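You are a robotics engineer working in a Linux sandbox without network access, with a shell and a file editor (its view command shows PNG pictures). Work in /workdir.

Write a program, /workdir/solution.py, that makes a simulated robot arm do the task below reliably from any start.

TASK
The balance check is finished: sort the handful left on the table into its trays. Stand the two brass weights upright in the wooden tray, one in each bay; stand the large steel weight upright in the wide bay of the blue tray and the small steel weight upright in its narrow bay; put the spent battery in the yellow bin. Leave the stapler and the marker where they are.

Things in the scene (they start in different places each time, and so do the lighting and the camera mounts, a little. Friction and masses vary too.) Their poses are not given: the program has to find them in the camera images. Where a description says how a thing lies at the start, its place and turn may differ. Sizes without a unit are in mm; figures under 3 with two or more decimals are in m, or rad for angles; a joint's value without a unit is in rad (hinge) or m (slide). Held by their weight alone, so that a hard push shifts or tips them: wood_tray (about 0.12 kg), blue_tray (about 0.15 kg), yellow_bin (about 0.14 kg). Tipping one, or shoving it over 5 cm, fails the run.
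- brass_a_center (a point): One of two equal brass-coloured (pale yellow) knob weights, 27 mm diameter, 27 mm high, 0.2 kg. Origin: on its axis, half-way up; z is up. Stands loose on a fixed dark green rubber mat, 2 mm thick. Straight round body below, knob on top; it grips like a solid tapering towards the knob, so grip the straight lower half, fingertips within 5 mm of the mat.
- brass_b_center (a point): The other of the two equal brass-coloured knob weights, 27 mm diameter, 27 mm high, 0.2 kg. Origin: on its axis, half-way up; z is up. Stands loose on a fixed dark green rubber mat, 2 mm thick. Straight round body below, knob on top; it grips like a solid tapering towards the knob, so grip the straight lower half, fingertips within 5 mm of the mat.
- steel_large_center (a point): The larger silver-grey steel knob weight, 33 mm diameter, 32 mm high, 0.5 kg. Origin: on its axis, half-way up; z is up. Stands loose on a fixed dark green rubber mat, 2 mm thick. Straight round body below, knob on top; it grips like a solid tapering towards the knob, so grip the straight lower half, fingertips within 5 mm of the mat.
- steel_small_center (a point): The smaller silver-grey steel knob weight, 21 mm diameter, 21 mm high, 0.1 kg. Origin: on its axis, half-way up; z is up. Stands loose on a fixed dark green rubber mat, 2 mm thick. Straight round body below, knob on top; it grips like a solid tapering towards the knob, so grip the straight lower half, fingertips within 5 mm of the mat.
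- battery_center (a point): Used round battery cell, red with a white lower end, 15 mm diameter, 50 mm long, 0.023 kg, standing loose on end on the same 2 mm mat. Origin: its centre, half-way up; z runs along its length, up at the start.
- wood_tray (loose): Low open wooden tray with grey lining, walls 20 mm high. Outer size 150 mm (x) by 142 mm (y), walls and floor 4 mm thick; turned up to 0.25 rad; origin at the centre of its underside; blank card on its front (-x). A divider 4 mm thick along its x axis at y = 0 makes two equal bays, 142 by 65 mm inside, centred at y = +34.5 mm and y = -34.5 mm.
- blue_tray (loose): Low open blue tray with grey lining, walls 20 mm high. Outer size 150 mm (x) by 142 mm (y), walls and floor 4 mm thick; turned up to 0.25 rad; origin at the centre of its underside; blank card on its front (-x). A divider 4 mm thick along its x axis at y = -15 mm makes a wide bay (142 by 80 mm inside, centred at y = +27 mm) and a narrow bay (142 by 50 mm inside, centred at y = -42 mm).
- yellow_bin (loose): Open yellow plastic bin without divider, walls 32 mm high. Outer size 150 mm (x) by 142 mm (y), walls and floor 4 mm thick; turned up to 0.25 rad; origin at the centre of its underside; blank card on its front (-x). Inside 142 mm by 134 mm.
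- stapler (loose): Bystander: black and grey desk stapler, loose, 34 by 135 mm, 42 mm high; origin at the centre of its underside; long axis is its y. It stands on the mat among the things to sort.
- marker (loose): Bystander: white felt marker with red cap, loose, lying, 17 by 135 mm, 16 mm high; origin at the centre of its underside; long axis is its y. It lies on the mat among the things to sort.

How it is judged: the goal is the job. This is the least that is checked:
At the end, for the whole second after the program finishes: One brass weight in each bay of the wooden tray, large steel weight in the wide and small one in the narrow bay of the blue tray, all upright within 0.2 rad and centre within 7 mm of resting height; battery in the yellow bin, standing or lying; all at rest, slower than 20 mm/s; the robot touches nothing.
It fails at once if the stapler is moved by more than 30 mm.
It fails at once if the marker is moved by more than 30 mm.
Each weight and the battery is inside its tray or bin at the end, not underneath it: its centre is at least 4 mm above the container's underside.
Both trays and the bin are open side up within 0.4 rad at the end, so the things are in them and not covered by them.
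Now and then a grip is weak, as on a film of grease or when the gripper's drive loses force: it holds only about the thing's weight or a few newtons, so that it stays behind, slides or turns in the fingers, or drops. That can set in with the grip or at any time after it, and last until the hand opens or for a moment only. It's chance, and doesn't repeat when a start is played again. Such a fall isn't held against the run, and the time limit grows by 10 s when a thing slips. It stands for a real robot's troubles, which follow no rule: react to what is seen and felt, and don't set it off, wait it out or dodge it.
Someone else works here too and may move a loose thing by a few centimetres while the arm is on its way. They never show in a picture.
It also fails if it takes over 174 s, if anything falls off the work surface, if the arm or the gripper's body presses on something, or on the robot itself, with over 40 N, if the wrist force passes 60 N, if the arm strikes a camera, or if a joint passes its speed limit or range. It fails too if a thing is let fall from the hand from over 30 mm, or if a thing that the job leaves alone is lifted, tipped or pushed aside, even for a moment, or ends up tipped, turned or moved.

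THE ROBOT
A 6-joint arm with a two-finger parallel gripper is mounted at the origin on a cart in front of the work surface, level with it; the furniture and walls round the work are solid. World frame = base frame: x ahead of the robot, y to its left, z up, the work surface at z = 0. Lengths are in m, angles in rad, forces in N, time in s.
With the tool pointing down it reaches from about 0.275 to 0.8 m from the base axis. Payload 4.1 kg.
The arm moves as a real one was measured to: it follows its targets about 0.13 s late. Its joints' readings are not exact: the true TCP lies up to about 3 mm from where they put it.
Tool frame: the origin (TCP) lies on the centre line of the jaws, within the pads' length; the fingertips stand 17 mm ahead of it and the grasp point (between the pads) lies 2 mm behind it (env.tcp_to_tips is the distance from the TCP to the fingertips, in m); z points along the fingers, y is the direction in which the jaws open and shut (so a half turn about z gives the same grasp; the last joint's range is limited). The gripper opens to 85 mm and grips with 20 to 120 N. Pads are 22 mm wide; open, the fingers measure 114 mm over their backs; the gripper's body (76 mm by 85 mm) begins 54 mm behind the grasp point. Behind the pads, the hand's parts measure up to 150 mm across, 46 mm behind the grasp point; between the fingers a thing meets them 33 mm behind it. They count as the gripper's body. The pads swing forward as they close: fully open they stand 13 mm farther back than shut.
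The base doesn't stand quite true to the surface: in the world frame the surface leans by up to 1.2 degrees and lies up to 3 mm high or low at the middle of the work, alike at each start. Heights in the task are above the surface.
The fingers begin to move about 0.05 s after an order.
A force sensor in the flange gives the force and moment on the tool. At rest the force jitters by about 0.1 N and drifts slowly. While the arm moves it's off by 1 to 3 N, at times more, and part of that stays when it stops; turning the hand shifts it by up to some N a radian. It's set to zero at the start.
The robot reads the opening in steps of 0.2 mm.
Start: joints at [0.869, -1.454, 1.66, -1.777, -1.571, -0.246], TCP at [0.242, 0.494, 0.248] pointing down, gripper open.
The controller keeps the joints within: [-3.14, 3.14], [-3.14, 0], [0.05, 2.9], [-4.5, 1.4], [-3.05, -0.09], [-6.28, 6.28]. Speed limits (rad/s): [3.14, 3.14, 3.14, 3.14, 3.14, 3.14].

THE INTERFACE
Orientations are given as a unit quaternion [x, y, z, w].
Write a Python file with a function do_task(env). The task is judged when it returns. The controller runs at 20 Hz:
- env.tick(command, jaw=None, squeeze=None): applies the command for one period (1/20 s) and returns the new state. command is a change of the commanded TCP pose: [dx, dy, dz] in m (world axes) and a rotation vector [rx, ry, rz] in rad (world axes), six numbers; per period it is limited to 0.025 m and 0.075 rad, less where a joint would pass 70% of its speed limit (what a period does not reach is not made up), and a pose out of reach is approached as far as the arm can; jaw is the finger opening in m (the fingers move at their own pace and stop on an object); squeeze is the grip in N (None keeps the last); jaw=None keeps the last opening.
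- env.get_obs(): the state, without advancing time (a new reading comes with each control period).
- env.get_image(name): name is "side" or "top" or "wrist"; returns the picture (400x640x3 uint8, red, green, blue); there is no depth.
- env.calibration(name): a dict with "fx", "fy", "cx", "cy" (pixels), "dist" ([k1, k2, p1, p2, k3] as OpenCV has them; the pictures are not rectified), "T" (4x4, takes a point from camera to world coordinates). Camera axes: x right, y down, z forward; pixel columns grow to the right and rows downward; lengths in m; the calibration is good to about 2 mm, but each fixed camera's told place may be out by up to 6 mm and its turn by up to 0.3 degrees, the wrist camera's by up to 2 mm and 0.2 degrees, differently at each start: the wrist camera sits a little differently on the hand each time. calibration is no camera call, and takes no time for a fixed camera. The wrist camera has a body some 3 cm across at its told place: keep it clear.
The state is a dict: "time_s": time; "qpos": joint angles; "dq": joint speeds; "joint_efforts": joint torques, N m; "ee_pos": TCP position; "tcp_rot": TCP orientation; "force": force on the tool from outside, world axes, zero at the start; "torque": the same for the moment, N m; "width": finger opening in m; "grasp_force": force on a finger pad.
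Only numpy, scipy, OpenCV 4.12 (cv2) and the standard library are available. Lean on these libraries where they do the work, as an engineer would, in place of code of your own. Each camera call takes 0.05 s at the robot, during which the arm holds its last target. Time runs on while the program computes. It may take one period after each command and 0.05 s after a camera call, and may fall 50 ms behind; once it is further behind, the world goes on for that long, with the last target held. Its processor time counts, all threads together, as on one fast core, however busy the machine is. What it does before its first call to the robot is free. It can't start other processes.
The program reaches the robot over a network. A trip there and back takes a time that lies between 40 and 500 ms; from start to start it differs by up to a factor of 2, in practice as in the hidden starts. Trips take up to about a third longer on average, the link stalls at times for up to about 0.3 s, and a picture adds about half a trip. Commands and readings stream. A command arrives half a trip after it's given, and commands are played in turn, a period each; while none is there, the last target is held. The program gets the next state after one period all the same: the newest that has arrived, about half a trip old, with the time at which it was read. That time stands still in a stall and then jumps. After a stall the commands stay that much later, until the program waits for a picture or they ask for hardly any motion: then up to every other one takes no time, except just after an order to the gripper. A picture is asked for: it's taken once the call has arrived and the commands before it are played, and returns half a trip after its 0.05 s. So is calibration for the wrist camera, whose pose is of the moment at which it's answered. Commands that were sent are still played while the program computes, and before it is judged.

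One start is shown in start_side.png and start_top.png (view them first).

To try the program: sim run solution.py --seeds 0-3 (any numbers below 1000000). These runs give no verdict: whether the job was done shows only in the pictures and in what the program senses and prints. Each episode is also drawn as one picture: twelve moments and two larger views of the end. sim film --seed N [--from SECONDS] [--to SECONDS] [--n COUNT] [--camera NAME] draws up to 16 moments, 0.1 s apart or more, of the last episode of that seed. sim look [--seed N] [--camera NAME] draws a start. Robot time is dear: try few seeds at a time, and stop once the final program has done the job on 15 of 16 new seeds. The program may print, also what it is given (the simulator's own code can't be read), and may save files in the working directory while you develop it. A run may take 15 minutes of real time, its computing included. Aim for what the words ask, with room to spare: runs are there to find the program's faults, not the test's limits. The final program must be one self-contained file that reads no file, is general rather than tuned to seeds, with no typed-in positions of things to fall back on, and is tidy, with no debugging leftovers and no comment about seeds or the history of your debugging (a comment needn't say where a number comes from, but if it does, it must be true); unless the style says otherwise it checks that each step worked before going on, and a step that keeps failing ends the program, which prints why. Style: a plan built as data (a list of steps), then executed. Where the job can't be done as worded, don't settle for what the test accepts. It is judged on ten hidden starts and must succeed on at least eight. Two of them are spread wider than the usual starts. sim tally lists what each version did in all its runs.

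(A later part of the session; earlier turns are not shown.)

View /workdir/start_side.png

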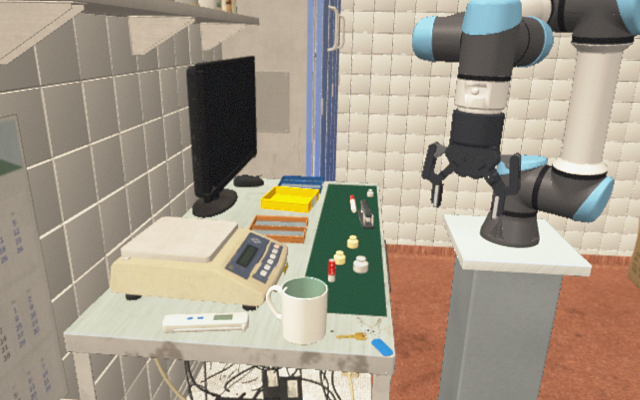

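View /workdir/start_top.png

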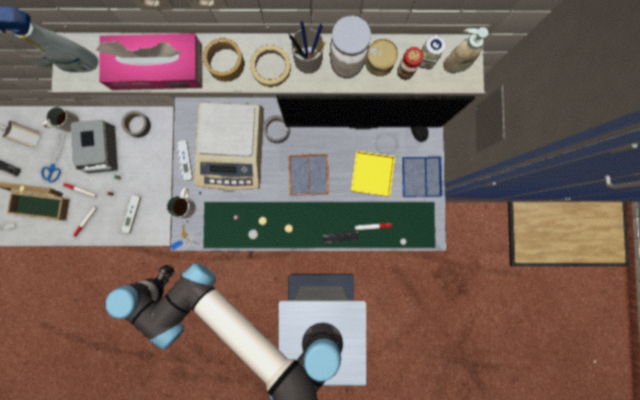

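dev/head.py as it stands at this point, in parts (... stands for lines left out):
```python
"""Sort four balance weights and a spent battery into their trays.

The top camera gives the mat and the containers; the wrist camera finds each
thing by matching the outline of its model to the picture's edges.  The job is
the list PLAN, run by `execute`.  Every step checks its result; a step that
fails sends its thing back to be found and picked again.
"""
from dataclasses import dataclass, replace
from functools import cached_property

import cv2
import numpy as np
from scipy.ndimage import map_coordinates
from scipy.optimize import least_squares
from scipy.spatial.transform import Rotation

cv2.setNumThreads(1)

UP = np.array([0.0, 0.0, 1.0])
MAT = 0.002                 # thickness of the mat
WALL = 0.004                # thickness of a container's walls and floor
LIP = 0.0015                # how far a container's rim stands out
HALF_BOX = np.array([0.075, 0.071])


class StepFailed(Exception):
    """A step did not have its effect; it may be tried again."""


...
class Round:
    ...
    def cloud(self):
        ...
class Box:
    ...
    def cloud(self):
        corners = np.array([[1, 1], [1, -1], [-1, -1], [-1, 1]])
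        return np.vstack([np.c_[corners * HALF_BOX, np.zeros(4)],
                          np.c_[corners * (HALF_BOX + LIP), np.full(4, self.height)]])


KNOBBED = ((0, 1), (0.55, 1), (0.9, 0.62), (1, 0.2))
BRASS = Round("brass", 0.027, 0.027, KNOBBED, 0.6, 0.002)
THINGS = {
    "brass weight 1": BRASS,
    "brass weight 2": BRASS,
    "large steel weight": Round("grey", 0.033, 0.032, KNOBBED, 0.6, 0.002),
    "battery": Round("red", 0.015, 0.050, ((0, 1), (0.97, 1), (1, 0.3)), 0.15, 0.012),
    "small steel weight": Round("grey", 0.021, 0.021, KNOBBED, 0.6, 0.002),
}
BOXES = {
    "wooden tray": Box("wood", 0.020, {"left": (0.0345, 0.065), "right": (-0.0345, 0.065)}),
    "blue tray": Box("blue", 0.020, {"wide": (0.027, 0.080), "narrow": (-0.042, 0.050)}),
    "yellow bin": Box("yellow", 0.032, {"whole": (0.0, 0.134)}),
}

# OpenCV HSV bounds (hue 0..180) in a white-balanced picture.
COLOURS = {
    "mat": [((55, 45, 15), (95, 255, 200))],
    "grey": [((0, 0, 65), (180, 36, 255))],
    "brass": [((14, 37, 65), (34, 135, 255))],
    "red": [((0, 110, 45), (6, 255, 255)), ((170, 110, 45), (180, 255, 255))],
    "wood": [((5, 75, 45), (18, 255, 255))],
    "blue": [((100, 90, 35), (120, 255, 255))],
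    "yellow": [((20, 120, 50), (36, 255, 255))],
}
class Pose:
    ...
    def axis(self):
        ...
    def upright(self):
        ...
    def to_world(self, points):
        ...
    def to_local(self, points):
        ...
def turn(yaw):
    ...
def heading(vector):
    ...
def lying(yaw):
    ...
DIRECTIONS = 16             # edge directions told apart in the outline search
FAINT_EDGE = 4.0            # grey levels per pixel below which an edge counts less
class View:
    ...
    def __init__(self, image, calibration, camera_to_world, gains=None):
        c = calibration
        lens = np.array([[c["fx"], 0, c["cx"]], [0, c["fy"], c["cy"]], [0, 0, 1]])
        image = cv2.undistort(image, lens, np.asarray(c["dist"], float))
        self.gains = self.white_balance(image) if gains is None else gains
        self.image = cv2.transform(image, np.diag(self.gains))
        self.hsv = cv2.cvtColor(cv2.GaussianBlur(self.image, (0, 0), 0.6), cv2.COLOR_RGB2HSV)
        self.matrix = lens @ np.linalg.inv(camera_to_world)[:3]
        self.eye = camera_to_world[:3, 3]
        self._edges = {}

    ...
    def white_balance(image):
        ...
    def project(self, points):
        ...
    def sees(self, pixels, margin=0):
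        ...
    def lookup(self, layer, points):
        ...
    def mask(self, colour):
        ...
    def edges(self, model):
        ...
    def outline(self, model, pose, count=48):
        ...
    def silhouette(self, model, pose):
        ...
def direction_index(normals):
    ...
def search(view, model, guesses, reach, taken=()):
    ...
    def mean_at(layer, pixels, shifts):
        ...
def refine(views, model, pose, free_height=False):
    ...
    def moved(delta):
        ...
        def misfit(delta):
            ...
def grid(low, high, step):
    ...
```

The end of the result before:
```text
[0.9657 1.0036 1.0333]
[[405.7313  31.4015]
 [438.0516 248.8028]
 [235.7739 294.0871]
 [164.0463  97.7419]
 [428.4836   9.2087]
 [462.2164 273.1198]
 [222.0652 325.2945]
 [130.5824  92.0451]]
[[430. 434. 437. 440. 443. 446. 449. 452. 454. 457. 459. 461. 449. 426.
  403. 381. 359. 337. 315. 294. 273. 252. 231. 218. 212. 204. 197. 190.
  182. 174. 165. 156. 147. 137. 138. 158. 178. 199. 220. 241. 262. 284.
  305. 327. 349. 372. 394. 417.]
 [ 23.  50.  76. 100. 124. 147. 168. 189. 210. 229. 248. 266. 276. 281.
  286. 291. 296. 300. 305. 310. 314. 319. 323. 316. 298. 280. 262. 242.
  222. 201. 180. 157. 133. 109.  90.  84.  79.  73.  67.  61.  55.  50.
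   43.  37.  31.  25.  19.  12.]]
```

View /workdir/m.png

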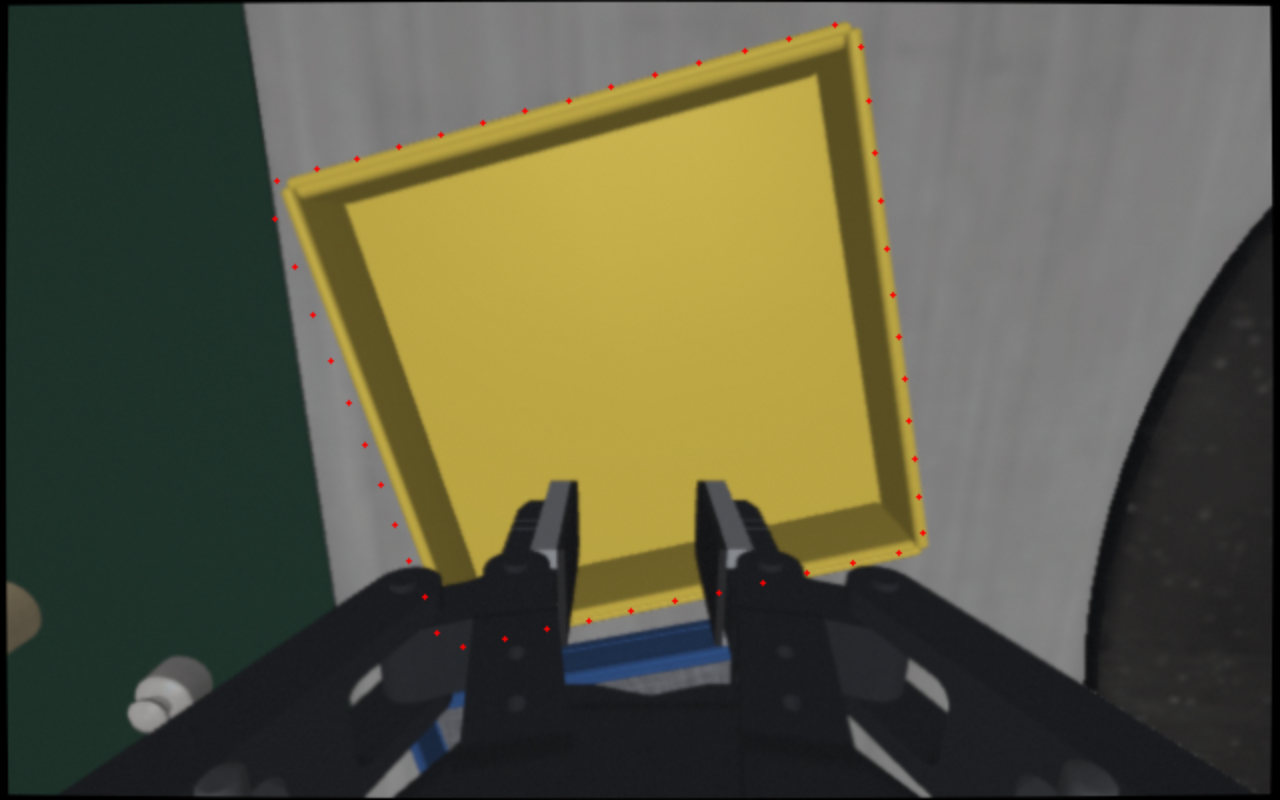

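```bash
cd /workdir; python3 - <<'E'
s=open('dev/head.py').read()
s=s.replace("LIP = 0.0015                # how far a container's rim stands out\n","")
s=s.replace("""        corners = np.array([[1, 1], [1, -1], [-1, -1], [-1, 1]])
        return np.vstack([np.c_[corners * HALF_BOX, np.zeros(4)],
                          np.c_[corners * (HALF_BOX + LIP), np.full(4, self.height)]])
""","""        corners = np.array([[1, 1], [1, -1], [-1, -1], [-1, 1]]) * HALF_BOX
        return np.vstack([np.c_[corners, np.full(4, z)] for z in (0, self.height)])

    @cached_property
    def walls(self):
        \"\"\"Points along the inner faces of the bays and the outer face of the box.\"\"\"
        rectangles = [(0, *HALF_BOX)] + [(y, HALF_BOX[0] - WALL, w / 2) for y, w in self.bays.values()]
        run, end = np.linspace(-1, 1, 50), np.ones(50)
        square = np.r_[np.c_[run, end], np.c_[run, -end], np.c_[end, run], np.c_[-end, run]]
        flat = np.vstack([square * [hx, hy] + [0, y] for y, hx, hy in rectangles])
        return np.c_[flat, np.zeros(len(flat))]
""")
s=s.replace("""        image = cv2.undistort(image, lens, np.asarray(c["dist"], float))
""","""        maps = cv2.initUndistortRectifyMap(lens, np.asarray(c["dist"], float), None, lens,
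                                           image.shape[1::-1], cv2.CV_16SC2)
        image = cv2.remap(image, *maps, cv2.INTER_LINEAR, borderMode=cv2.BORDER_REPLICATE)
""")
s=s.replace('"mat": [((55, 45, 15)','"mat": [((55, 35, 15)')
s=s.replace("from dataclasses import","from collections import Counter, deque\nfrom dataclasses import")
open('dev/head.py','w').write(s)
E
cat > dev/tail.py <<'E'


class Surface:
    """Kalman estimate of the table's plane and of the wrist camera's height bias."""

    def __init__(self, middle):
        self.middle = middle
        self.state = np.zeros(4)        # height, slope in x, slope in y, camera bias
        self.covariance = np.diag(np.square([0.004, 0.02, 0.02, 0.002]))

    def row(self, xy, seen):
        return np.r_[1, xy[:2] - self.middle, seen]

    def height(self, xy, seen=False):
        """Height of the table as the arm feels it, or as the camera sees it."""
        return self.row(xy, seen) @ self.state

    def doubt(self, xy):
        row = self.row(xy, False)
        return np.sqrt(row @ self.covariance @ row)

    def update(self, xy, height, noise, seen=False):
        row = self.row(xy, seen)
        spread = row @ self.covariance @ row + noise ** 2
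        surprise = height - row @ self.state
        if surprise ** 2 < 16 * spread:
            gain = self.covariance @ row / spread
            self.state = self.state + gain * surprise
            self.covariance = self.covariance - np.outer(gain, row @ self.covariance)


# ------------------------------------------------------------------------ arm

PERIOD = 0.05
SPEED = 0.35                # peak speeds; together they keep every joint
TURN_RATE = 1.1             # under the controller's rate limit
BUMP = 15.0                 # change of wrist force that stops a move
TOUCH = 3.0                 # change of wrist force that means contact
LEAD = 0.0007               # the arm is stiff: lead of the command when feeling for contact
SQUEEZE = 30.0
FINGER = 0.0145             # thickness of a finger
HALF_PAD = 0.011
ACROSS = np.pi / 2          # hand heading with the jaws opening along x


def hand(yaw, lean=0.0):
    """Hand pointing down with its camera towards `yaw`, leant towards the camera's side."""
    return turn(yaw) * Rotation.from_rotvec([0, lean, 0]) * Rotation.from_rotvec([np.pi, 0, 0])


class Arm:
    """Smooth, guarded moves of the TCP, the jaws, and pictures from the wrist."""

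    def __init__(self, env):
        self.env = env
        self.state = env.get_obs()
        self.pos = np.array(self.state["ee_pos"])
        self.rot = Rotation.from_quat(self.state["tcp_rot"])
        self.jaw = self.state["width"]
        self.held_width = None
        self.calibration = env.calibration("wrist")
        self.mount = np.linalg.inv(self.measured_frame()) @ self.calibration["T"]
        self.gains = None

    def measured_frame(self):
        frame = np.eye(4)
        frame[:3, :3] = Rotation.from_quat(self.state["tcp_rot"]).as_matrix()
        frame[:3, 3] = self.state["ee_pos"]
        return frame

    def tips(self, width):
        """Distance from the TCP to the fingertips, which swing back as the jaws open."""
        link, offset = 0.0568, 0.0055
        return self.env.tcp_to_tips - (np.sqrt(link ** 2 - offset ** 2)
                                       - np.sqrt(link ** 2 - (width / 2 - offset) ** 2))

    def tick(self, shift=np.zeros(3), spin=np.zeros(3)):
        self.pos = self.pos + shift
        self.rot = Rotation.from_rotvec(spin) * self.rot
        self.state = self.env.tick(np.r_[shift, spin], jaw=self.jaw, squeeze=SQUEEZE)
        if self.held_width and self.state["width"] < 0.5 * self.held_width:
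            self.held_width = None
            raise StepFailed("it slipped out of the fingers")

    def wait(self, seconds):
        for _ in range(round(seconds / PERIOD)):
            self.tick()

    def move(self, pos, rot=None, speed=SPEED, guarded=True):
        """Go in a straight line; back off and fail on meeting resistance."""
        start = self.pos, self.rot
        shift = np.asarray(pos) - self.pos
        spin = np.zeros(3) if rot is None else (rot * self.rot.inv()).as_rotvec()
        distance, angle = np.linalg.norm(shift), np.linalg.norm(spin)
        seconds = max(1.5 * distance / speed, 1.5 * angle / TURN_RATE, np.sqrt(3 * distance))
        phase = np.linspace(0, 1, int(seconds / PERIOD) + 2)
        forces = deque([self.state["force"]], maxlen=20)
        for share in np.diff(phase ** 2 * (3 - 2 * phase)):
            self.tick(shift * share, spin * share)
            forces.append(self.state["force"])
            if guarded and np.linalg.norm(forces[-1] - forces[0]) > BUMP:
                back = start[0] - self.pos
                self.move(self.pos + back * min(1, 0.03 / np.linalg.norm(back)), guarded=False)
                raise StepFailed("the hand met resistance")

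    def settle(self, tolerance=0.0004):
        """Wait until the readings show the arm at rest on its target."""
        for _ in range(50):
            measured = Rotation.from_quat(self.state["tcp_rot"])
            if (np.linalg.norm(self.state["ee_pos"] - self.pos) < tolerance
                    and (measured * self.rot.inv()).magnitude() < 5 * tolerance):
                return
            self.tick()
        self.pos, self.rot = np.array(self.state["ee_pos"]), measured
        raise StepFailed("the arm did not reach its target")

    def rise(self, height):
        if self.pos[2] < height:
            self.move(np.r_[self.pos[:2], height], guarded=False)

    def feel_down(self, lowest):
        """Creep down until something pushes back; return the TCP's height there."""
        self.settle()
        free = self.state["force"][2]
        for _ in range(300):
            height = self.state["ee_pos"][2]
            if self.state["force"][2] - free > TOUCH:
                self.tick(UP * (height - self.pos[2]))
                return height
            if height < lowest:
                break
            self.tick(-UP * np.clip(self.pos[2] - height + LEAD, 0, 0.0003))
        raise StepFailed("felt nothing where the surface should be")

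    def ease_jaw(self, width):
        """Bring the jaw order to `width` slowly enough not to flick a thing over."""
        for self.jaw in np.linspace(self.jaw, width, int(abs(width - self.jaw) / 0.003) + 2)[1:]:
            self.tick()

    def grip(self, width):
        self.ease_jaw(width - 0.003)
        self.jaw = 0.0
        widths = deque(maxlen=4)
        for _ in range(50):
            self.tick()
            widths.append(self.state["width"])
            if len(widths) == 4 and np.ptp(widths) < 0.0003 and widths[-1] < width + 0.003:
                break
        if abs(widths[-1] - width) > 0.003:
            self.let_go(width)
            raise StepFailed(f"the jaws closed to {widths[-1] * 1000:.0f} mm")
        self.held_width = widths[-1]

    def let_go(self, width):
        self.held_width = None
        self.jaw = self.state["width"]
        self.ease_jaw(width + 0.016)
        for _ in range(40):
            if self.state["width"] > width + 0.008:
                return
            self.tick()
        raise StepFailed("the jaws did not open")

    def look(self):
        self.settle(0.001)
        image = self.env.get_image("wrist")
        self.tick()
        view = View(image, self.calibration, self.measured_frame() @ self.mount, self.gains)
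        self.gains = view.gains
        return view


# ------------------------------------------------------------------------ job

MATCH = 0.5                 # outline score from which a thing counts as seen
SURE = 0.72                 # score from which no other pose need be tried
BOX_MATCH = 0.22            # containers are seen only in part from close by
CLEAR = 0.062               # height over the table that clears every loose thing
LOOK_HEIGHT = 0.14
SURVEY_HEIGHT = 0.33
NUDGE = 0.06                # how far a loose thing may be from where it was last seen


@dataclass(frozen=True)
class Grasp:
    yaw: float
    opening: float
    offset: float           # shift along the pads' width


class Job:
    """What is known of the scene, and the steps the plan is made of."""

    def __init__(self, env):
        self.env = env
        self.arm = Arm(env)
        self.poses = {}
        self.mat = None         # lower and upper corner
        self.surface = None
        self.grasp = None
        self.in_hand = None     # pose of the held thing in the tool frame
        self.overview = None

    # ---- knowledge of the scene

    def box_at(self, xy, margin=0.0):
        for name in BOXES:
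            local = self.poses[name].to_local(np.r_[xy[:2], 0]) if name in self.poses else None
            if local is not None and np.all(np.abs(local[:2]) < HALF_BOX + margin):
                return name
        return None

    def layer(self, xy):
        """Thickness of what lies on the table at a place: a container's floor or the mat."""
        if self.box_at(xy):
            return WALL
        return MAT if np.all((self.mat[0] < xy[:2]) & (xy[:2] < self.mat[1])) else 0.0

    def resting(self, model, xy, rot):
        """Pose of a thing standing or lying at a place, as the camera would see it."""
        rise = model.height / 2 if rot.apply(UP)[2] > 0.9 else model.diameter / 2
        return Pose(np.r_[xy[:2], self.surface.height(xy, seen=True) + self.layer(xy) + rise], rot)

    def others(self, name):
        return [(THINGS[n], self.poses[n]) for n in THINGS if n != name and n in self.poses]

    def spot(self, views, name, low, high, may_lie=True):
        """Best match for a thing within a rectangle of the table, or None."""
        model = THINGS[name]
        cell = 0.03 if views[0].eye[2] < 0.35 else 0.05
        places = [self.resting(model, xy, turn(0)) for xy in grid(low, high, cell).reshape(-1, 2)]

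        def best_of(guesses):
            return max(((search(view, model, guesses, cell / 2, self.others(name)), view)
                        for view in views), key=lambda match: match[0].score)

        pose, view = best_of(places)
        if may_lie and pose.score < SURE:
            sink = UP * (model.height - model.diameter) / 2
            turns = [lying(yaw) for yaw in np.arange(0, 2 * np.pi, np.pi / 8)]
            fallen = best_of([Pose(p.pos - sink, rot) for p in places for rot in turns])
            pose, view = max((pose, view), fallen, key=lambda match: match[0].score)
        if pose.score < 0.7 * MATCH:
            return None
        rots = [pose.rot] if pose.upright else [turn(a) * pose.rot for a in np.linspace(-0.2, 0.2, 5)]
        pose = search(view, model, [self.resting(model, pose.pos, rot) for rot in rots], 0.004,
                      self.others(name))
        return refine([view], model, pose) if pose.score > MATCH else None

    def spot_near(self, view, name, reach, may_lie=True):
        centre = self.poses[name].pos[:2]
        return self.spot([view], name, centre - reach, centre + reach, may_lie)

    def track_box(self, view, name):
        """Update a container's pose from a picture; say whether it was seen."""
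        last, model = self.poses[name], BOXES[name]
        pos = np.r_[last.pos[:2], self.surface.height(last.pos, seen=True)]
        shifts = grid((-NUDGE, -NUDGE), (NUDGE, NUDGE), 0.04).reshape(-1, 2)
        pose = search(view, model, [Pose(pos + np.r_[shift, 0], turn(a) * last.rot)
                                    for shift in shifts for a in np.linspace(-0.3, 0.3, 13)], 0.02)
        if pose.score > BOX_MATCH:
            self.poses[name] = refine([view], model, pose)
        return pose.score > BOX_MATCH

    def in_bay(self, name, box, bay):
        pose = self.poses[name]
        x, y, _ = self.poses[box].to_local(pose.pos)
        centre, width = BOXES[box].bays[bay]
        return (abs(x) < HALF_BOX[0] - WALL and abs(y - centre) < width / 2 - 0.004
                and (pose.upright or name == "battery"))

    def obstacles(self, view, name):
        """Places near a thing where the fingers must not come down."""
        model, pose = THINGS[name], self.poses[name]
        green, grey = view.mask("mat"), view.mask("grey")
        green = cv2.morphologyEx(green, cv2.MORPH_OPEN, np.ones((5, 5), np.uint8))
        if green.any():
            cv2.fillConvexPoly(grey, cv2.convexHull(cv2.findNonZero(green)), 0)
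        own = cv2.fillConvexPoly(np.zeros_like(green), view.silhouette(model, pose), 255)
        busy = ~(green | grey | cv2.dilate(own, np.ones((7, 7), np.uint8)))
        fingertips = self.arm.pos + self.arm.rot.apply([HALF_PAD, 0, self.env.tcp_to_tips])
        busy[int(view.project(fingertips)[1]) - 5:] = 0
        busy = cv2.morphologyEx(busy, cv2.MORPH_OPEN, np.ones((5, 5), np.uint8))

        xy = grid(pose.pos[:2] - 0.07, pose.pos[:2] + 0.07, 0.002).reshape(-1, 2)
        points = np.c_[xy, np.full(len(xy), self.surface.height(pose.pos, seen=True) + MAT)]
        keep = (view.lookup(busy, points) > 0) & (xy[:, 0] > self.mat[0][0])
        box = self.box_at(pose.pos)
        if box:
            keep &= np.any(np.abs(self.poses[box].to_local(points)[:, :2]) > HALF_BOX + 0.01, axis=1)
        return np.vstack([points[keep]]
                         + [self.poses[n].to_world(BOXES[n].walls) for n in BOXES]
                         + [p.to_world(m.cloud) for m, p in self.others(name)])[:, :2]

    def choose_grasp(self, view, name):
        """The hand heading and opening that leave the fingers the most room."""
        model, pose = THINGS[name], self.poses[name]
        around = self.obstacles(view, name) - pose.pos[:2]
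        first = ACROSS - np.pi / 6      # keeps the camera on the robot's side of the hand
        if pose.upright:
            yaws = first + np.arange(12) * np.pi / 12
        else:
            yaws = [first + (heading(pose.axis) - first) % np.pi]

        def room(grasp):
            local = around @ turn(grasp.yaw).as_matrix()[:2, :2] - [grasp.offset, 0]
            beyond = np.abs(local) - [HALF_PAD, grasp.opening / 2 + FINGER]
            return np.min(np.hypot(*np.maximum(beyond, 0).T) + np.minimum(beyond.max(1), 0))

        def merit(grasp):
            return (min(room(grasp), 0.016) + 0.5 * grasp.opening - abs(grasp.offset)
                    - 0.003 * abs(grasp.yaw - ACROSS) - 0.01 * (room(grasp) < 0.002))

        best = max((Grasp(yaw, model.diameter + play, offset) for yaw in yaws
                    for play in (0.022, 0.010) for offset in (0, -0.004, 0.004)), key=merit)
        if room(best) < 0:
            raise StepFailed("there is no room for the fingers")
        return best

    # ---- moves

    def travel_height(self, xy):
        """TCP height at which the fingers, and what they hold, clear the loose things."""
        hanging = 0.0 if self.arm.held_width is None else self.in_hand.to_world(
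            self.held.cloud)[:, 2].max()
        return self.surface.height(xy) + CLEAR + max(hanging, self.env.tcp_to_tips)

    def travel(self, xy, yaw, height=0.0, speed=SPEED):
        self.arm.rise(self.travel_height(self.arm.pos))
        self.arm.move(np.r_[xy[:2], max(height, self.travel_height(xy))], hand(yaw), speed)

    def look_from(self, xy, yaw, height=0.0):
        self.travel(xy, yaw, height)
        return self.arm.look()

    def sweep(self):
        """Pictures of the whole work area, taken from along the mat."""
        self.arm.jaw = 0.085
        (front, right), (_, left) = self.mat
        stops = np.linspace(left - 0.15, right + 0.15, 3)
        if self.arm.pos[1] < stops[1]:
            stops = stops[::-1]
        return [self.look_from(np.array([front + 0.14, y]), 0.0, SURVEY_HEIGHT) for y in stops]

    def work_area(self):
        """The mat and the strip behind it on which the containers stand."""
        return self.mat[0] - [0.01, 0.04], self.mat[1] + [0.24, 0.04]

    # ---- steps

    def survey(self):
        """Find the mat, the containers, the things and the plane of the table."""
        calibration = self.env.calibration("top")
        top = View(self.env.get_image("top"), calibration, calibration["T"])
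        cells = grid((0.2, -0.8), (0.9, 0.8), 0.004)
        green = top.lookup(top.mask("mat"), np.dstack([cells, np.zeros(cells.shape[:2])]))
        green = cv2.morphologyEx(green, cv2.MORPH_OPEN, np.ones((3, 3), np.uint8))
        count, labels, stats, _ = cv2.connectedComponentsWithStats(green)
        if count < 2:
            raise StepFailed("the mat is not in sight")
        mat = cells[labels == 1 + stats[1:, cv2.CC_STAT_AREA].argmax()]
        self.mat = np.percentile(mat, [0.2, 99.8], axis=0)
        self.surface = Surface(self.mat.mean(0))
        self.poses = {}

        views = self.sweep()
        low, high = self.work_area()
        places = grid((self.mat[1][0] + 0.04, low[1]), high, 0.1).reshape(-1, 2)
        guesses = [Pose(np.r_[xy, 0], turn(a)) for xy in places for a in np.linspace(-0.36, 0.36, 9)]
        for name, model in BOXES.items():
            matches = [search(view, model, guesses, 0.05) for view in views]
            pose = max(matches, key=lambda match: match.score)
            if pose.score < BOX_MATCH:
                raise StepFailed(f"the {name} is not in sight")
            self.poses[name] = self.triangulate(views, model, pose, 0.0, 0.002)
        for name, model in THINGS.items():
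            pose = self.spot(views, name, self.mat[0] - 0.01, self.mat[1] + 0.01, may_lie=False)
            if pose is None:
                raise StepFailed(f"the {name} is not in sight")
            self.poses[name] = self.triangulate(views, model, pose, MAT + model.height / 2, 0.001)

    def triangulate(self, views, model, pose, rise, noise):
        """Fix a pose from all pictures that show it, and learn the table's height there."""
        matches = [(view, search(view, model, [pose], 0.015)) for view in views]
        matches = [(view, match) for view, match in matches if match.score > 0.6 * pose.score]
        if len(matches) < 2:
            return pose

        def off_rays(pos):
            return np.concatenate([view.project(pos) - view.project(match.pos) for view, match in matches])

        pose = replace(pose, pos=least_squares(off_rays, pose.pos).x)
        pose = refine([view for view, _ in matches], model, pose, free_height=True)
        self.surface.update(pose.pos, pose.pos[2] - rise, noise, seen=True)
        return pose

    def find(self, name):
        """Look at the thing where it was last seen, else everywhere; choose a grasp."""
        for last_chance in (False, True):
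            self.arm.jaw = THINGS[name].diameter + 0.022
            view = self.look_from(self.poses[name].pos[:2] - [0, 0.025], ACROSS, LOOK_HEIGHT)
            pose = self.spot_near(view, name, NUDGE)
            if pose or last_chance:
                break
            self.poses[name] = self.spot(self.sweep(), name, *self.work_area()) or self.poses[name]
        if pose is None:
            raise StepFailed("it is not in sight")
        self.poses[name] = pose
        box = self.box_at(pose.pos, margin=0.03)
        if box:
            self.track_box(view, box)
        self.grasp = self.choose_grasp(view, name)

    def pick(self, name):
        """Take a last look from right above, go down around the thing and grip it."""
        arm, model, grasp = self.arm, THINGS[name], self.grasp
        arm.jaw = grasp.opening
        aside = turn(grasp.yaw).apply([grasp.offset, 0, 0])
        planned = self.poses[name]
        view = self.look_from(planned.pos + aside, grasp.yaw)
        pose = self.spot_near(view, name, 0.015, may_lie=not planned.upright)
        if pose is None or np.linalg.norm((pose.pos - planned.pos)[:2]) > 0.006:
            raise StepFailed("it has moved")
        self.poses[name] = pose

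        xy = (pose.pos + aside)[:2]
        doubt = self.surface.doubt(xy)
        touching = self.surface.height(xy) + self.layer(pose.pos) + arm.tips(grasp.opening)
        tips = model.tips if pose.upright else 0.002
        arm.move(np.r_[xy, arm.pos[2]])
        if tips < 0.002 + 3 * doubt - 0.002 * KNOWN:
            arm.move(np.r_[xy, touching + 0.002 + 2.5 * doubt], speed=0.12)
            felt = arm.feel_down(touching - 0.004 - 3 * doubt)
            print(f"DBG touch {xy} {1000*(felt-touching):.1f} doubt {1000*doubt:.1f}")
            self.surface.update(xy, self.surface.height(xy) + felt - touching, 0.0005)
            touching = felt
        ground = touching - arm.tips(grasp.opening)
        arm.move(np.r_[xy, ground + tips + arm.tips(model.diameter)], speed=0.12, guarded=False)
        arm.settle(0.001)
        arm.grip(model.diameter)

        centre = np.r_[xy - aside[:2], ground + (model.height if pose.upright else model.diameter) / 2]
        self.held = model
        self.in_hand = Pose(arm.rot.inv().apply(centre - arm.pos), arm.rot.inv() * pose.rot)

    def held_pose(self):
        return Pose(self.arm.pos + self.arm.rot.apply(self.in_hand.pos), self.arm.rot * self.in_hand.rot)

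    def carry(self, name, box, bay):
        """Bring the thing over its bay, following the container if that has moved."""
        centre = np.array([0, BOXES[box].bays[bay][0], 0])
        height = 0.0
        for _ in range(4):
            target = self.poses[box].to_world(centre)
            self.travel(target, heading(self.poses[box].rot.apply([1, 0, 0])) + ACROSS, height, 0.25)
            view = self.arm.look()
            print("DBG inhand", search(view, self.held, [self.held_pose()], 0.004).score, self.arm.state["width"], self.arm.held_width)
            seen = self.track_box(view, box)
            print("DBG box", self.poses[box].score, self.poses[box].to_world(centre) - target)
            if seen and not height and np.linalg.norm((self.poses[box].to_world(centre) - target)[:2]) < 0.01:
                return
            height = 0.0 if seen else 0.2
        raise StepFailed(f"the {box} is not in sight")

    def set_down(self, name, box, bay):
        xy = self.poses[box].to_world([0, BOXES[box].bays[bay][0], 0])[:2]
        self.lower_and_release(name, xy)

    def lower_and_release(self, name, xy):
        """Lower the held thing onto a place until it bears, open the hand and rise."""
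        arm, model = self.arm, THINGS[name]
        arm.move(arm.pos + np.r_[xy - self.held_pose().pos[:2], 0])
        hanging = arm.pos[2] - self.held_pose().to_world(model.cloud)[:, 2].min()
        touching = self.surface.height(xy) + self.layer(xy) + hanging
        doubt = self.surface.doubt(xy)
        arm.move(np.r_[arm.pos[:2], touching + 0.002 + 2.5 * doubt], speed=0.1)
        felt = arm.feel_down(touching - 0.006 - 3 * doubt)
        print(f"DBG place {xy} {1000*(felt-touching):.1f} doubt {1000*doubt:.1f}")
        self.surface.update(xy, self.surface.height(xy) + felt - touching, 0.001)
        self.poses[name] = self.held_pose()
        arm.let_go(model.diameter)
        arm.rise(self.travel_height(xy))

    def confirm(self, name, box, bay):
        """See that the thing is where it belongs."""
        self.arm.jaw = THINGS[name].diameter + 0.022
        view = self.arm.look()
        pose = self.spot_near(view, name, 0.03)
        if pose is None:
            raise StepFailed("it is not where it was set down")
        self.poses[name] = pose
        print("DBG confirm", pose.score, self.poses[box].to_local(pose.pos))
        if not self.in_bay(name, box, bay):
            raise StepFailed("it does not stand in its bay")

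    def recover(self, name):
        """After a failure: end up clear of everything, with an empty hand."""
        arm = self.arm
        if arm.held_width:
            self.lower_and_release(name, self.poses[name].pos[:2])
        elif self.in_hand is not None and arm.jaw == 0:
            self.poses[name] = replace(self.poses[name], pos=np.array(arm.state["ee_pos"]))
        arm.rise(self.travel_height(arm.pos))


KNOWN = 0

# ----------------------------------------------------------------------- plan

GOALS = [
    ("battery", "yellow bin", "whole"),
    ("brass weight 1", "wooden tray", "left"),
    ("brass weight 2", "wooden tray", "right"),
    ("large steel weight", "blue tray", "wide"),
    ("small steel weight", "blue tray", "narrow"),
]


def sorting_steps(name, box, bay):
    return [
        (Job.find, (name,)),
        (Job.pick, (name,)),
        (Job.carry, (name, box, bay)),
        (Job.set_down, (name, box, bay)),
        (Job.confirm, (name, box, bay)),
    ]


PLAN = [(Job.survey, ())] + [step for goal in GOALS for step in sorting_steps(*goal)]
TRIES = 5


def execute(job, plan):
    todo, failures = deque(plan), Counter()
    while todo:
        action, arguments = todo.popleft()
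        name = arguments[0] if arguments else "scene"
        print(f"DBG {job.arm.state['time_s']:.1f} {action.__name__} {name}", job.grasp if action is Job.pick else "", job.poses[name].score if action is Job.pick else "")
        try:
            action(job, *arguments)
        except StepFailed as failure:
            print(f"{job.arm.state['time_s']:.1f} s, {action.__name__} {name}: {failure}")
            failures[name] += 1
            if failures[name] == TRIES:
                return False
            if not arguments:
                todo.appendleft((action, arguments))
                continue
            job.recover(name)
            while todo and todo[0][1][0] == name:
                todo.popleft()
            todo.extendleft(reversed(sorting_steps(*next(g for g in GOALS if g[0] == name))))
    return True


def do_task(env):
    print(execute(Job(env), PLAN))
E
cat > dev/wrap.py <<'E'

# ---- development recording
import pickle, os, time, traceback
np.set_printoptions(precision=4,suppress=True,linewidth=160)
_do=do_task
def do_task(env):
    rec={'views':[],'log':[]};tag=[None]
    class E:
        tcp_to_tips=env.tcp_to_tips
        def tick(s,c,**k):
            o=env.tick(c,**k);rec['log'].append((np.array(c),k,o));return o
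        def get_obs(s):return env.get_obs()
        def calibration(s,n):return env.calibration(n)
        def get_image(s,n):return env.get_image(n)
    init=View.__init__
    def ini(s,im,c,T,g=None):
        init(s,im,c,T,g);rec['views'].append((rec['log'][-1][2]['time_s'] if rec['log'] else 0,im,c,T,s.gains))
        if tag[0] is None: tag[0]='%08x'%(int(abs(c['T'][0,3])*1e9)%2**32);print('DBG rec',tag[0])
        save()
    def save():
        n=len(rec['views'])
        pickle.dump(rec['views'][-1],open(f'/workdir/data/{tag[0]}_{n:02d}.pkl','wb'))
    View.__init__=ini
    try:_do(E())
    finally:
        pickle.dump(rec['log'],open(f'/workdir/data/{tag[0]}_log.pkl','wb'))
        print('DBG end',rec['log'][-1][2]['time_s'])
E
cat dev/head.py dev/tail.py > solution.py; cat solution.py dev/wrap.py > dev/run.py; sim run dev/run.py --seeds 0
```

```text
seed 0: ran (67.37 s, 1.04 s of it while the program computed)
  peaks (forces smoothed over 0.04 s; joint_speed as a share of its limit): {'wrist_N': 14.84, 'joint_speed': 0.27}
  printed:
    DBG 0.0 survey scene  
    DBG rec 1722a641
    DBG 6.7 find battery  
    DBG 11.0 pick battery Grasp(yaw=np.float64(1.5707963267948966), opening=0.037, offset=0) 0.6706699132919312
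    DBG 14.2 carry battery  
    DBG inhand 0.6307189464569092 0.013961999999999999 0.013961999999999999
    DBG box 0.46617648005485535 [0.0006 0.     0.0008]
    DBG 18.1 set_down battery  
    DBG place [ 0.6289 -0.089 ] -2.1 doubt 2.1
    DBG 25.8 confirm battery  
    DBG confirm 0.6946078538894653 [0.0003 0.0005 0.0286]
    DBG 26.9 find brass weight 1  
    DBG 29.0 pick brass weight 1 Grasp(yaw=np.float64(1.5707963267948966), opening=0.049, offset=0) 0.7676106691360474
    DBG touch [ 0.4218 -0.0335] -0.1 doubt 1.3
    DBG 36.0 carry brass weight 1  
    36.6 s, carry brass weight 1: it slipped out of the fingers
    DBG 36.6 find brass weight 1  
    DBG 37.9 pick brass weight 1 Grasp(yaw=np.float64(1.5707963267948966), opening=0.049, offset=0) 0.7878653407096863
    DBG touch [ 0.4222 -0.0335] -0.0 doubt 0.5
    DBG 43.9 carry brass weight 1  
    DBG inhand 0.7629901766777039 0.025238999999999998 0.025238999999999998
    DBG box 0.4553104341030121 [ 0.0033 -0.0017 -0.0012]
    DBG 46.9 set_down brass weight 1  
    DBG place [0.6209 0.1376] 0.7 doubt 0.8
    DBG 51.0 confirm brass weight 1  
    DBG confirm 0.8111928105354309 [0.0007 0.0345 0.0175]
    DBG 51.9 find brass weight 2  
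    DBG 54.5 pick brass weight 2 Grasp(yaw=np.float64(1.5707963267948966), opening=0.049, offset=0) 0.8351261615753174
    55.7 s, pick brass weight 2: it has moved
    DBG 55.7 find brass weight 2  
    DBG 56.9 pick brass weight 2 Grasp(yaw=np.float64(1.5707963267948966), opening=0.049, offset=0) 0.8355119824409485
    58.1 s, pick brass weight 2: it has moved
    DBG 58.1 find brass weight 2  
    DBG 59.5 pick brass weight 2 Grasp(yaw=np.float64(1.5707963267948966), opening=0.049, offset=0) 0.8287263512611389
    60.7 s, pick brass weight 2: it has moved
    DBG 60.7 find brass weight 2  
    DBG 62.0 pick brass weight 2 Grasp(yaw=np.float64(1.5707963267948966), opening=0.049, offset=0) 0.8310866355895996
    63.3 s, pick brass weight 2: it has moved
    DBG 63.3 find brass weight 2  
    DBG 64.5 pick brass weight 2 Grasp(yaw=np.float64(1.5707963267948966), opening=0.049, offset=0) 0.7679057717323303
    65.9 s, pick brass weight 2: it has moved
    False
    DBG end 65.875
seed 0 drawn, picture: /workdir/pics/film_4_0.png
1 run
```

```bash
cd /workdir; cat > dev/show.py <<'E'
import sys,pickle,glob,cv2,numpy as np
tag=sys.argv[1];t0,t1=float(sys.argv[2]),float(sys.argv[3])
o=[]
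for f in sorted(glob.glob(f'data/{tag}_[0-9]*.pkl')):
    t,im,*_=pickle.load(open(f,'rb'))
    if t0<=t<=t1:
        im=im[...,::-1].copy();cv2.putText(im,'%s %.1f'%(f[-6:-4],t),(5,25),0,.8,(0,0,255),2);o.append(im)
o=o[:12];o+=[o[0]*0]*(-len(o)%3)
cv2.imwrite('m.png',np.vstack([np.hstack(o[i:i+3]) for i in range(0,len(o),3)]))
E
cat > dev/log.py <<'E'
import sys,pickle,numpy as np
np.set_printoptions(precision=4,suppress=True,linewidth=160)
for c,k,o in pickle.load(open(f'data/{sys.argv[1]}_log.pkl','rb')):
    if float(sys.argv[2])<=o['time_s']<=float(sys.argv[3]):print('%.2f'%o['time_s'],o['ee_pos'],'jaw %.4f w %.4f g %.1f'%(k['jaw'],o['width'],o['grasp_force']),o['force'].round(1))
E
python3 dev/show.py 1722a641 9 56; python3 dev/log.py 1722a641 34.8 37
```

View /workdir/m.png

```text
34.84 [ 0.4219 -0.0335  0.0141] jaw 0.0490 w 0.0490 g 3.7 [-5.9  1.1  7.9]
34.89 [ 0.4219 -0.0335  0.0141] jaw 0.0490 w 0.0490 g 5.0 [-7.   1.6 10.4]
34.93 [ 0.4219 -0.0335  0.0141] jaw 0.0490 w 0.0490 g 4.5 [-6.6  1.5  9.2]
35.00 [ 0.4218 -0.0334  0.0145] jaw 0.0490 w 0.0490 g 0.0 [-2.5  0.  -0.3]
35.05 [ 0.4217 -0.0334  0.0155] jaw 0.0490 w 0.0490 g 0.0 [-2.4 -0.  -0.2]
35.10 [ 0.4218 -0.0334  0.0169] jaw 0.0490 w 0.0490 g 0.0 [-2.  -0.   0.3]
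35.12 [ 0.4218 -0.0334  0.0173] jaw 0.0490 w 0.0490 g 0.0 [-2.1 -0.2  0.1]
35.15 [ 0.4218 -0.0335  0.0179] jaw 0.0490 w 0.0490 g 0.0 [-2.3 -0.2 -0.1]
35.25 [ 0.4218 -0.0335  0.0187] jaw 0.0462 w 0.0490 g 0.0 [-2.7 -0.1  0.2]
35.29 [ 0.4218 -0.0335  0.0188] jaw 0.0434 w 0.0490 g 0.0 [-2.8  0.  -0.1]
35.34 [ 0.4218 -0.0335  0.0189] jaw 0.0407 w 0.0490 g 0.0 [-2.6 -0.1  0. ]
35.41 [ 0.4218 -0.0334  0.0189] jaw 0.0379 w 0.0490 g 0.0 [-2.7  0.  -0. ]
35.45 [ 0.4218 -0.0334  0.0189] jaw 0.0351 w 0.0490 g 0.0 [-2.7  0.  -0.1]
35.49 [ 0.4218 -0.0334  0.0189] jaw 0.0323 w 0.0465 g 0.0 [-2.4 -0.1 -0.4]
35.52 [ 0.4218 -0.0334  0.0189] jaw 0.0296 w 0.0449 g 0.0 [-2.6 -0.1 -0.4]
35.59 [ 0.4218 -0.0334  0.0189] jaw 0.0268 w 0.0410 g 0.0 [-2.7 -0.2 -0.2]
35.65 [ 0.4218 -0.0334  0.0189] jaw 0.0240 w 0.0379 g 0.0 [-2.7 -0.2 -0.2]
35.70 [ 0.4218 -0.0334  0.0189] jaw 0.0000 w 0.0353 g 0.0 [-2.7 -0.2 -0.2]
35.76 [ 0.4218 -0.0334  0.0189] jaw 0.0000 w 0.0319 g 0.0 [-2.5 -0.1 -0.1]
35.80 [ 0.4218 -0.0334  0.0189] jaw 0.0000 w 0.0297 g 0.0 [-2.6 -0.1 -0.2]
35.85 [ 0.4218 -0.0334  0.0189] jaw 0.0000 w 0.0268 g 0.0 [-2.5 -0.2 -0.1]
35.89 [ 0.4219 -0.0335  0.019 ] jaw 0.0000 w 0.0252 g 29.4 [-3.7  0.4  4.5]
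35.93 [ 0.4219 -0.0335  0.019 ] jaw 0.0000 w 0.0252 g 29.3 [-3.3  0.   3.3]
35.98 [ 0.4219 -0.0335  0.019 ] jaw 0.0000 w 0.0252 g 29.3 [-3.2 -0.2  3.3]
36.05 [ 0.4219 -0.0335  0.019 ] jaw 0.0000 w 0.0252 g 29.4 [-2.9 -0.3  2.7]
36.09 [ 0.4219 -0.0335  0.019 ] jaw 0.0000 w 0.0252 g 29.4 [-3.   0.   2.9]
36.14 [ 0.4219 -0.0335  0.019 ] jaw 0.0000 w 0.0252 g 29.4 [-2.9 -0.   2.9]
36.17 [ 0.4219 -0.0335  0.019 ] jaw 0.0000 w 0.0252 g 29.4 [-2.9 -0.1  3.2]
36.22 [ 0.4219 -0.0335  0.019 ] jaw 0.0000 w 0.0252 g 29.4 [-3.1 -0.1  3.2]
36.30 [ 0.4219 -0.0335  0.0191] jaw 0.0000 w 0.0252 g 29.2 [-2.1 -0.2  0.8]
36.34 [ 0.4217 -0.0334  0.0194] jaw 0.0000 w 0.0252 g 28.6 [-2.6 -0.3 -2.4]
36.38 [ 0.4215 -0.0334  0.0207] jaw 0.0000 w 0.0252 g 26.7 [-2.8 -0.1 -3. ]
36.42 [ 0.4215 -0.0333  0.0228] jaw 0.0000 w 0.0252 g 23.4 [-3.   0.5 -3. ]
36.50 [ 0.4215 -0.0334  0.0326] jaw 0.0000 w 0.0238 g 4.4 [-3.1  0.2  2.3]
36.53 [ 0.4217 -0.0335  0.0381] jaw 0.0000 w 0.0184 g 8.2 [-2.7 -0.4  5. ]
36.58 [ 0.4219 -0.0335  0.047 ] jaw 0.0000 w 0.0104 g 0.0 [-2.2  0.3 -0.2]
36.66 [ 0.4221 -0.0336  0.0602] jaw 0.0490 w 0.0004 g 0.0 [-2.5 -0.   0.2]
36.68 [ 0.4221 -0.0336  0.064 ] jaw 0.0490 w 0.0000 g 0.0 [-2.2 -0.1 -0. ]
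36.73 [ 0.4222 -0.0336  0.0704] jaw 0.0490 w 0.0000 g 0.0 [-2.6  0.3  0.4]
36.81 [ 0.4223 -0.0334  0.0761] jaw 0.0490 w 0.0000 g 0.0 [-2.7 -0.4  0.8]
36.83 [ 0.4224 -0.0333  0.0768] jaw 0.0490 w 0.0000 g 0.0 [-2.5 -0.1  0.8]
36.88 [ 0.423  -0.0326  0.0782] jaw 0.0490 w 0.0014 g 0.0 [-2.6  0.1 -0.3]
36.93 [ 0.4234 -0.0327  0.0801] jaw 0.0490 w 0.0097 g 0.0 [-2.3  1.3 -1.5]
37.00 [ 0.4234 -0.0345  0.0852] jaw 0.0490 w 0.0195 g 0.0 [-1.9  0.7 -1.1]
```

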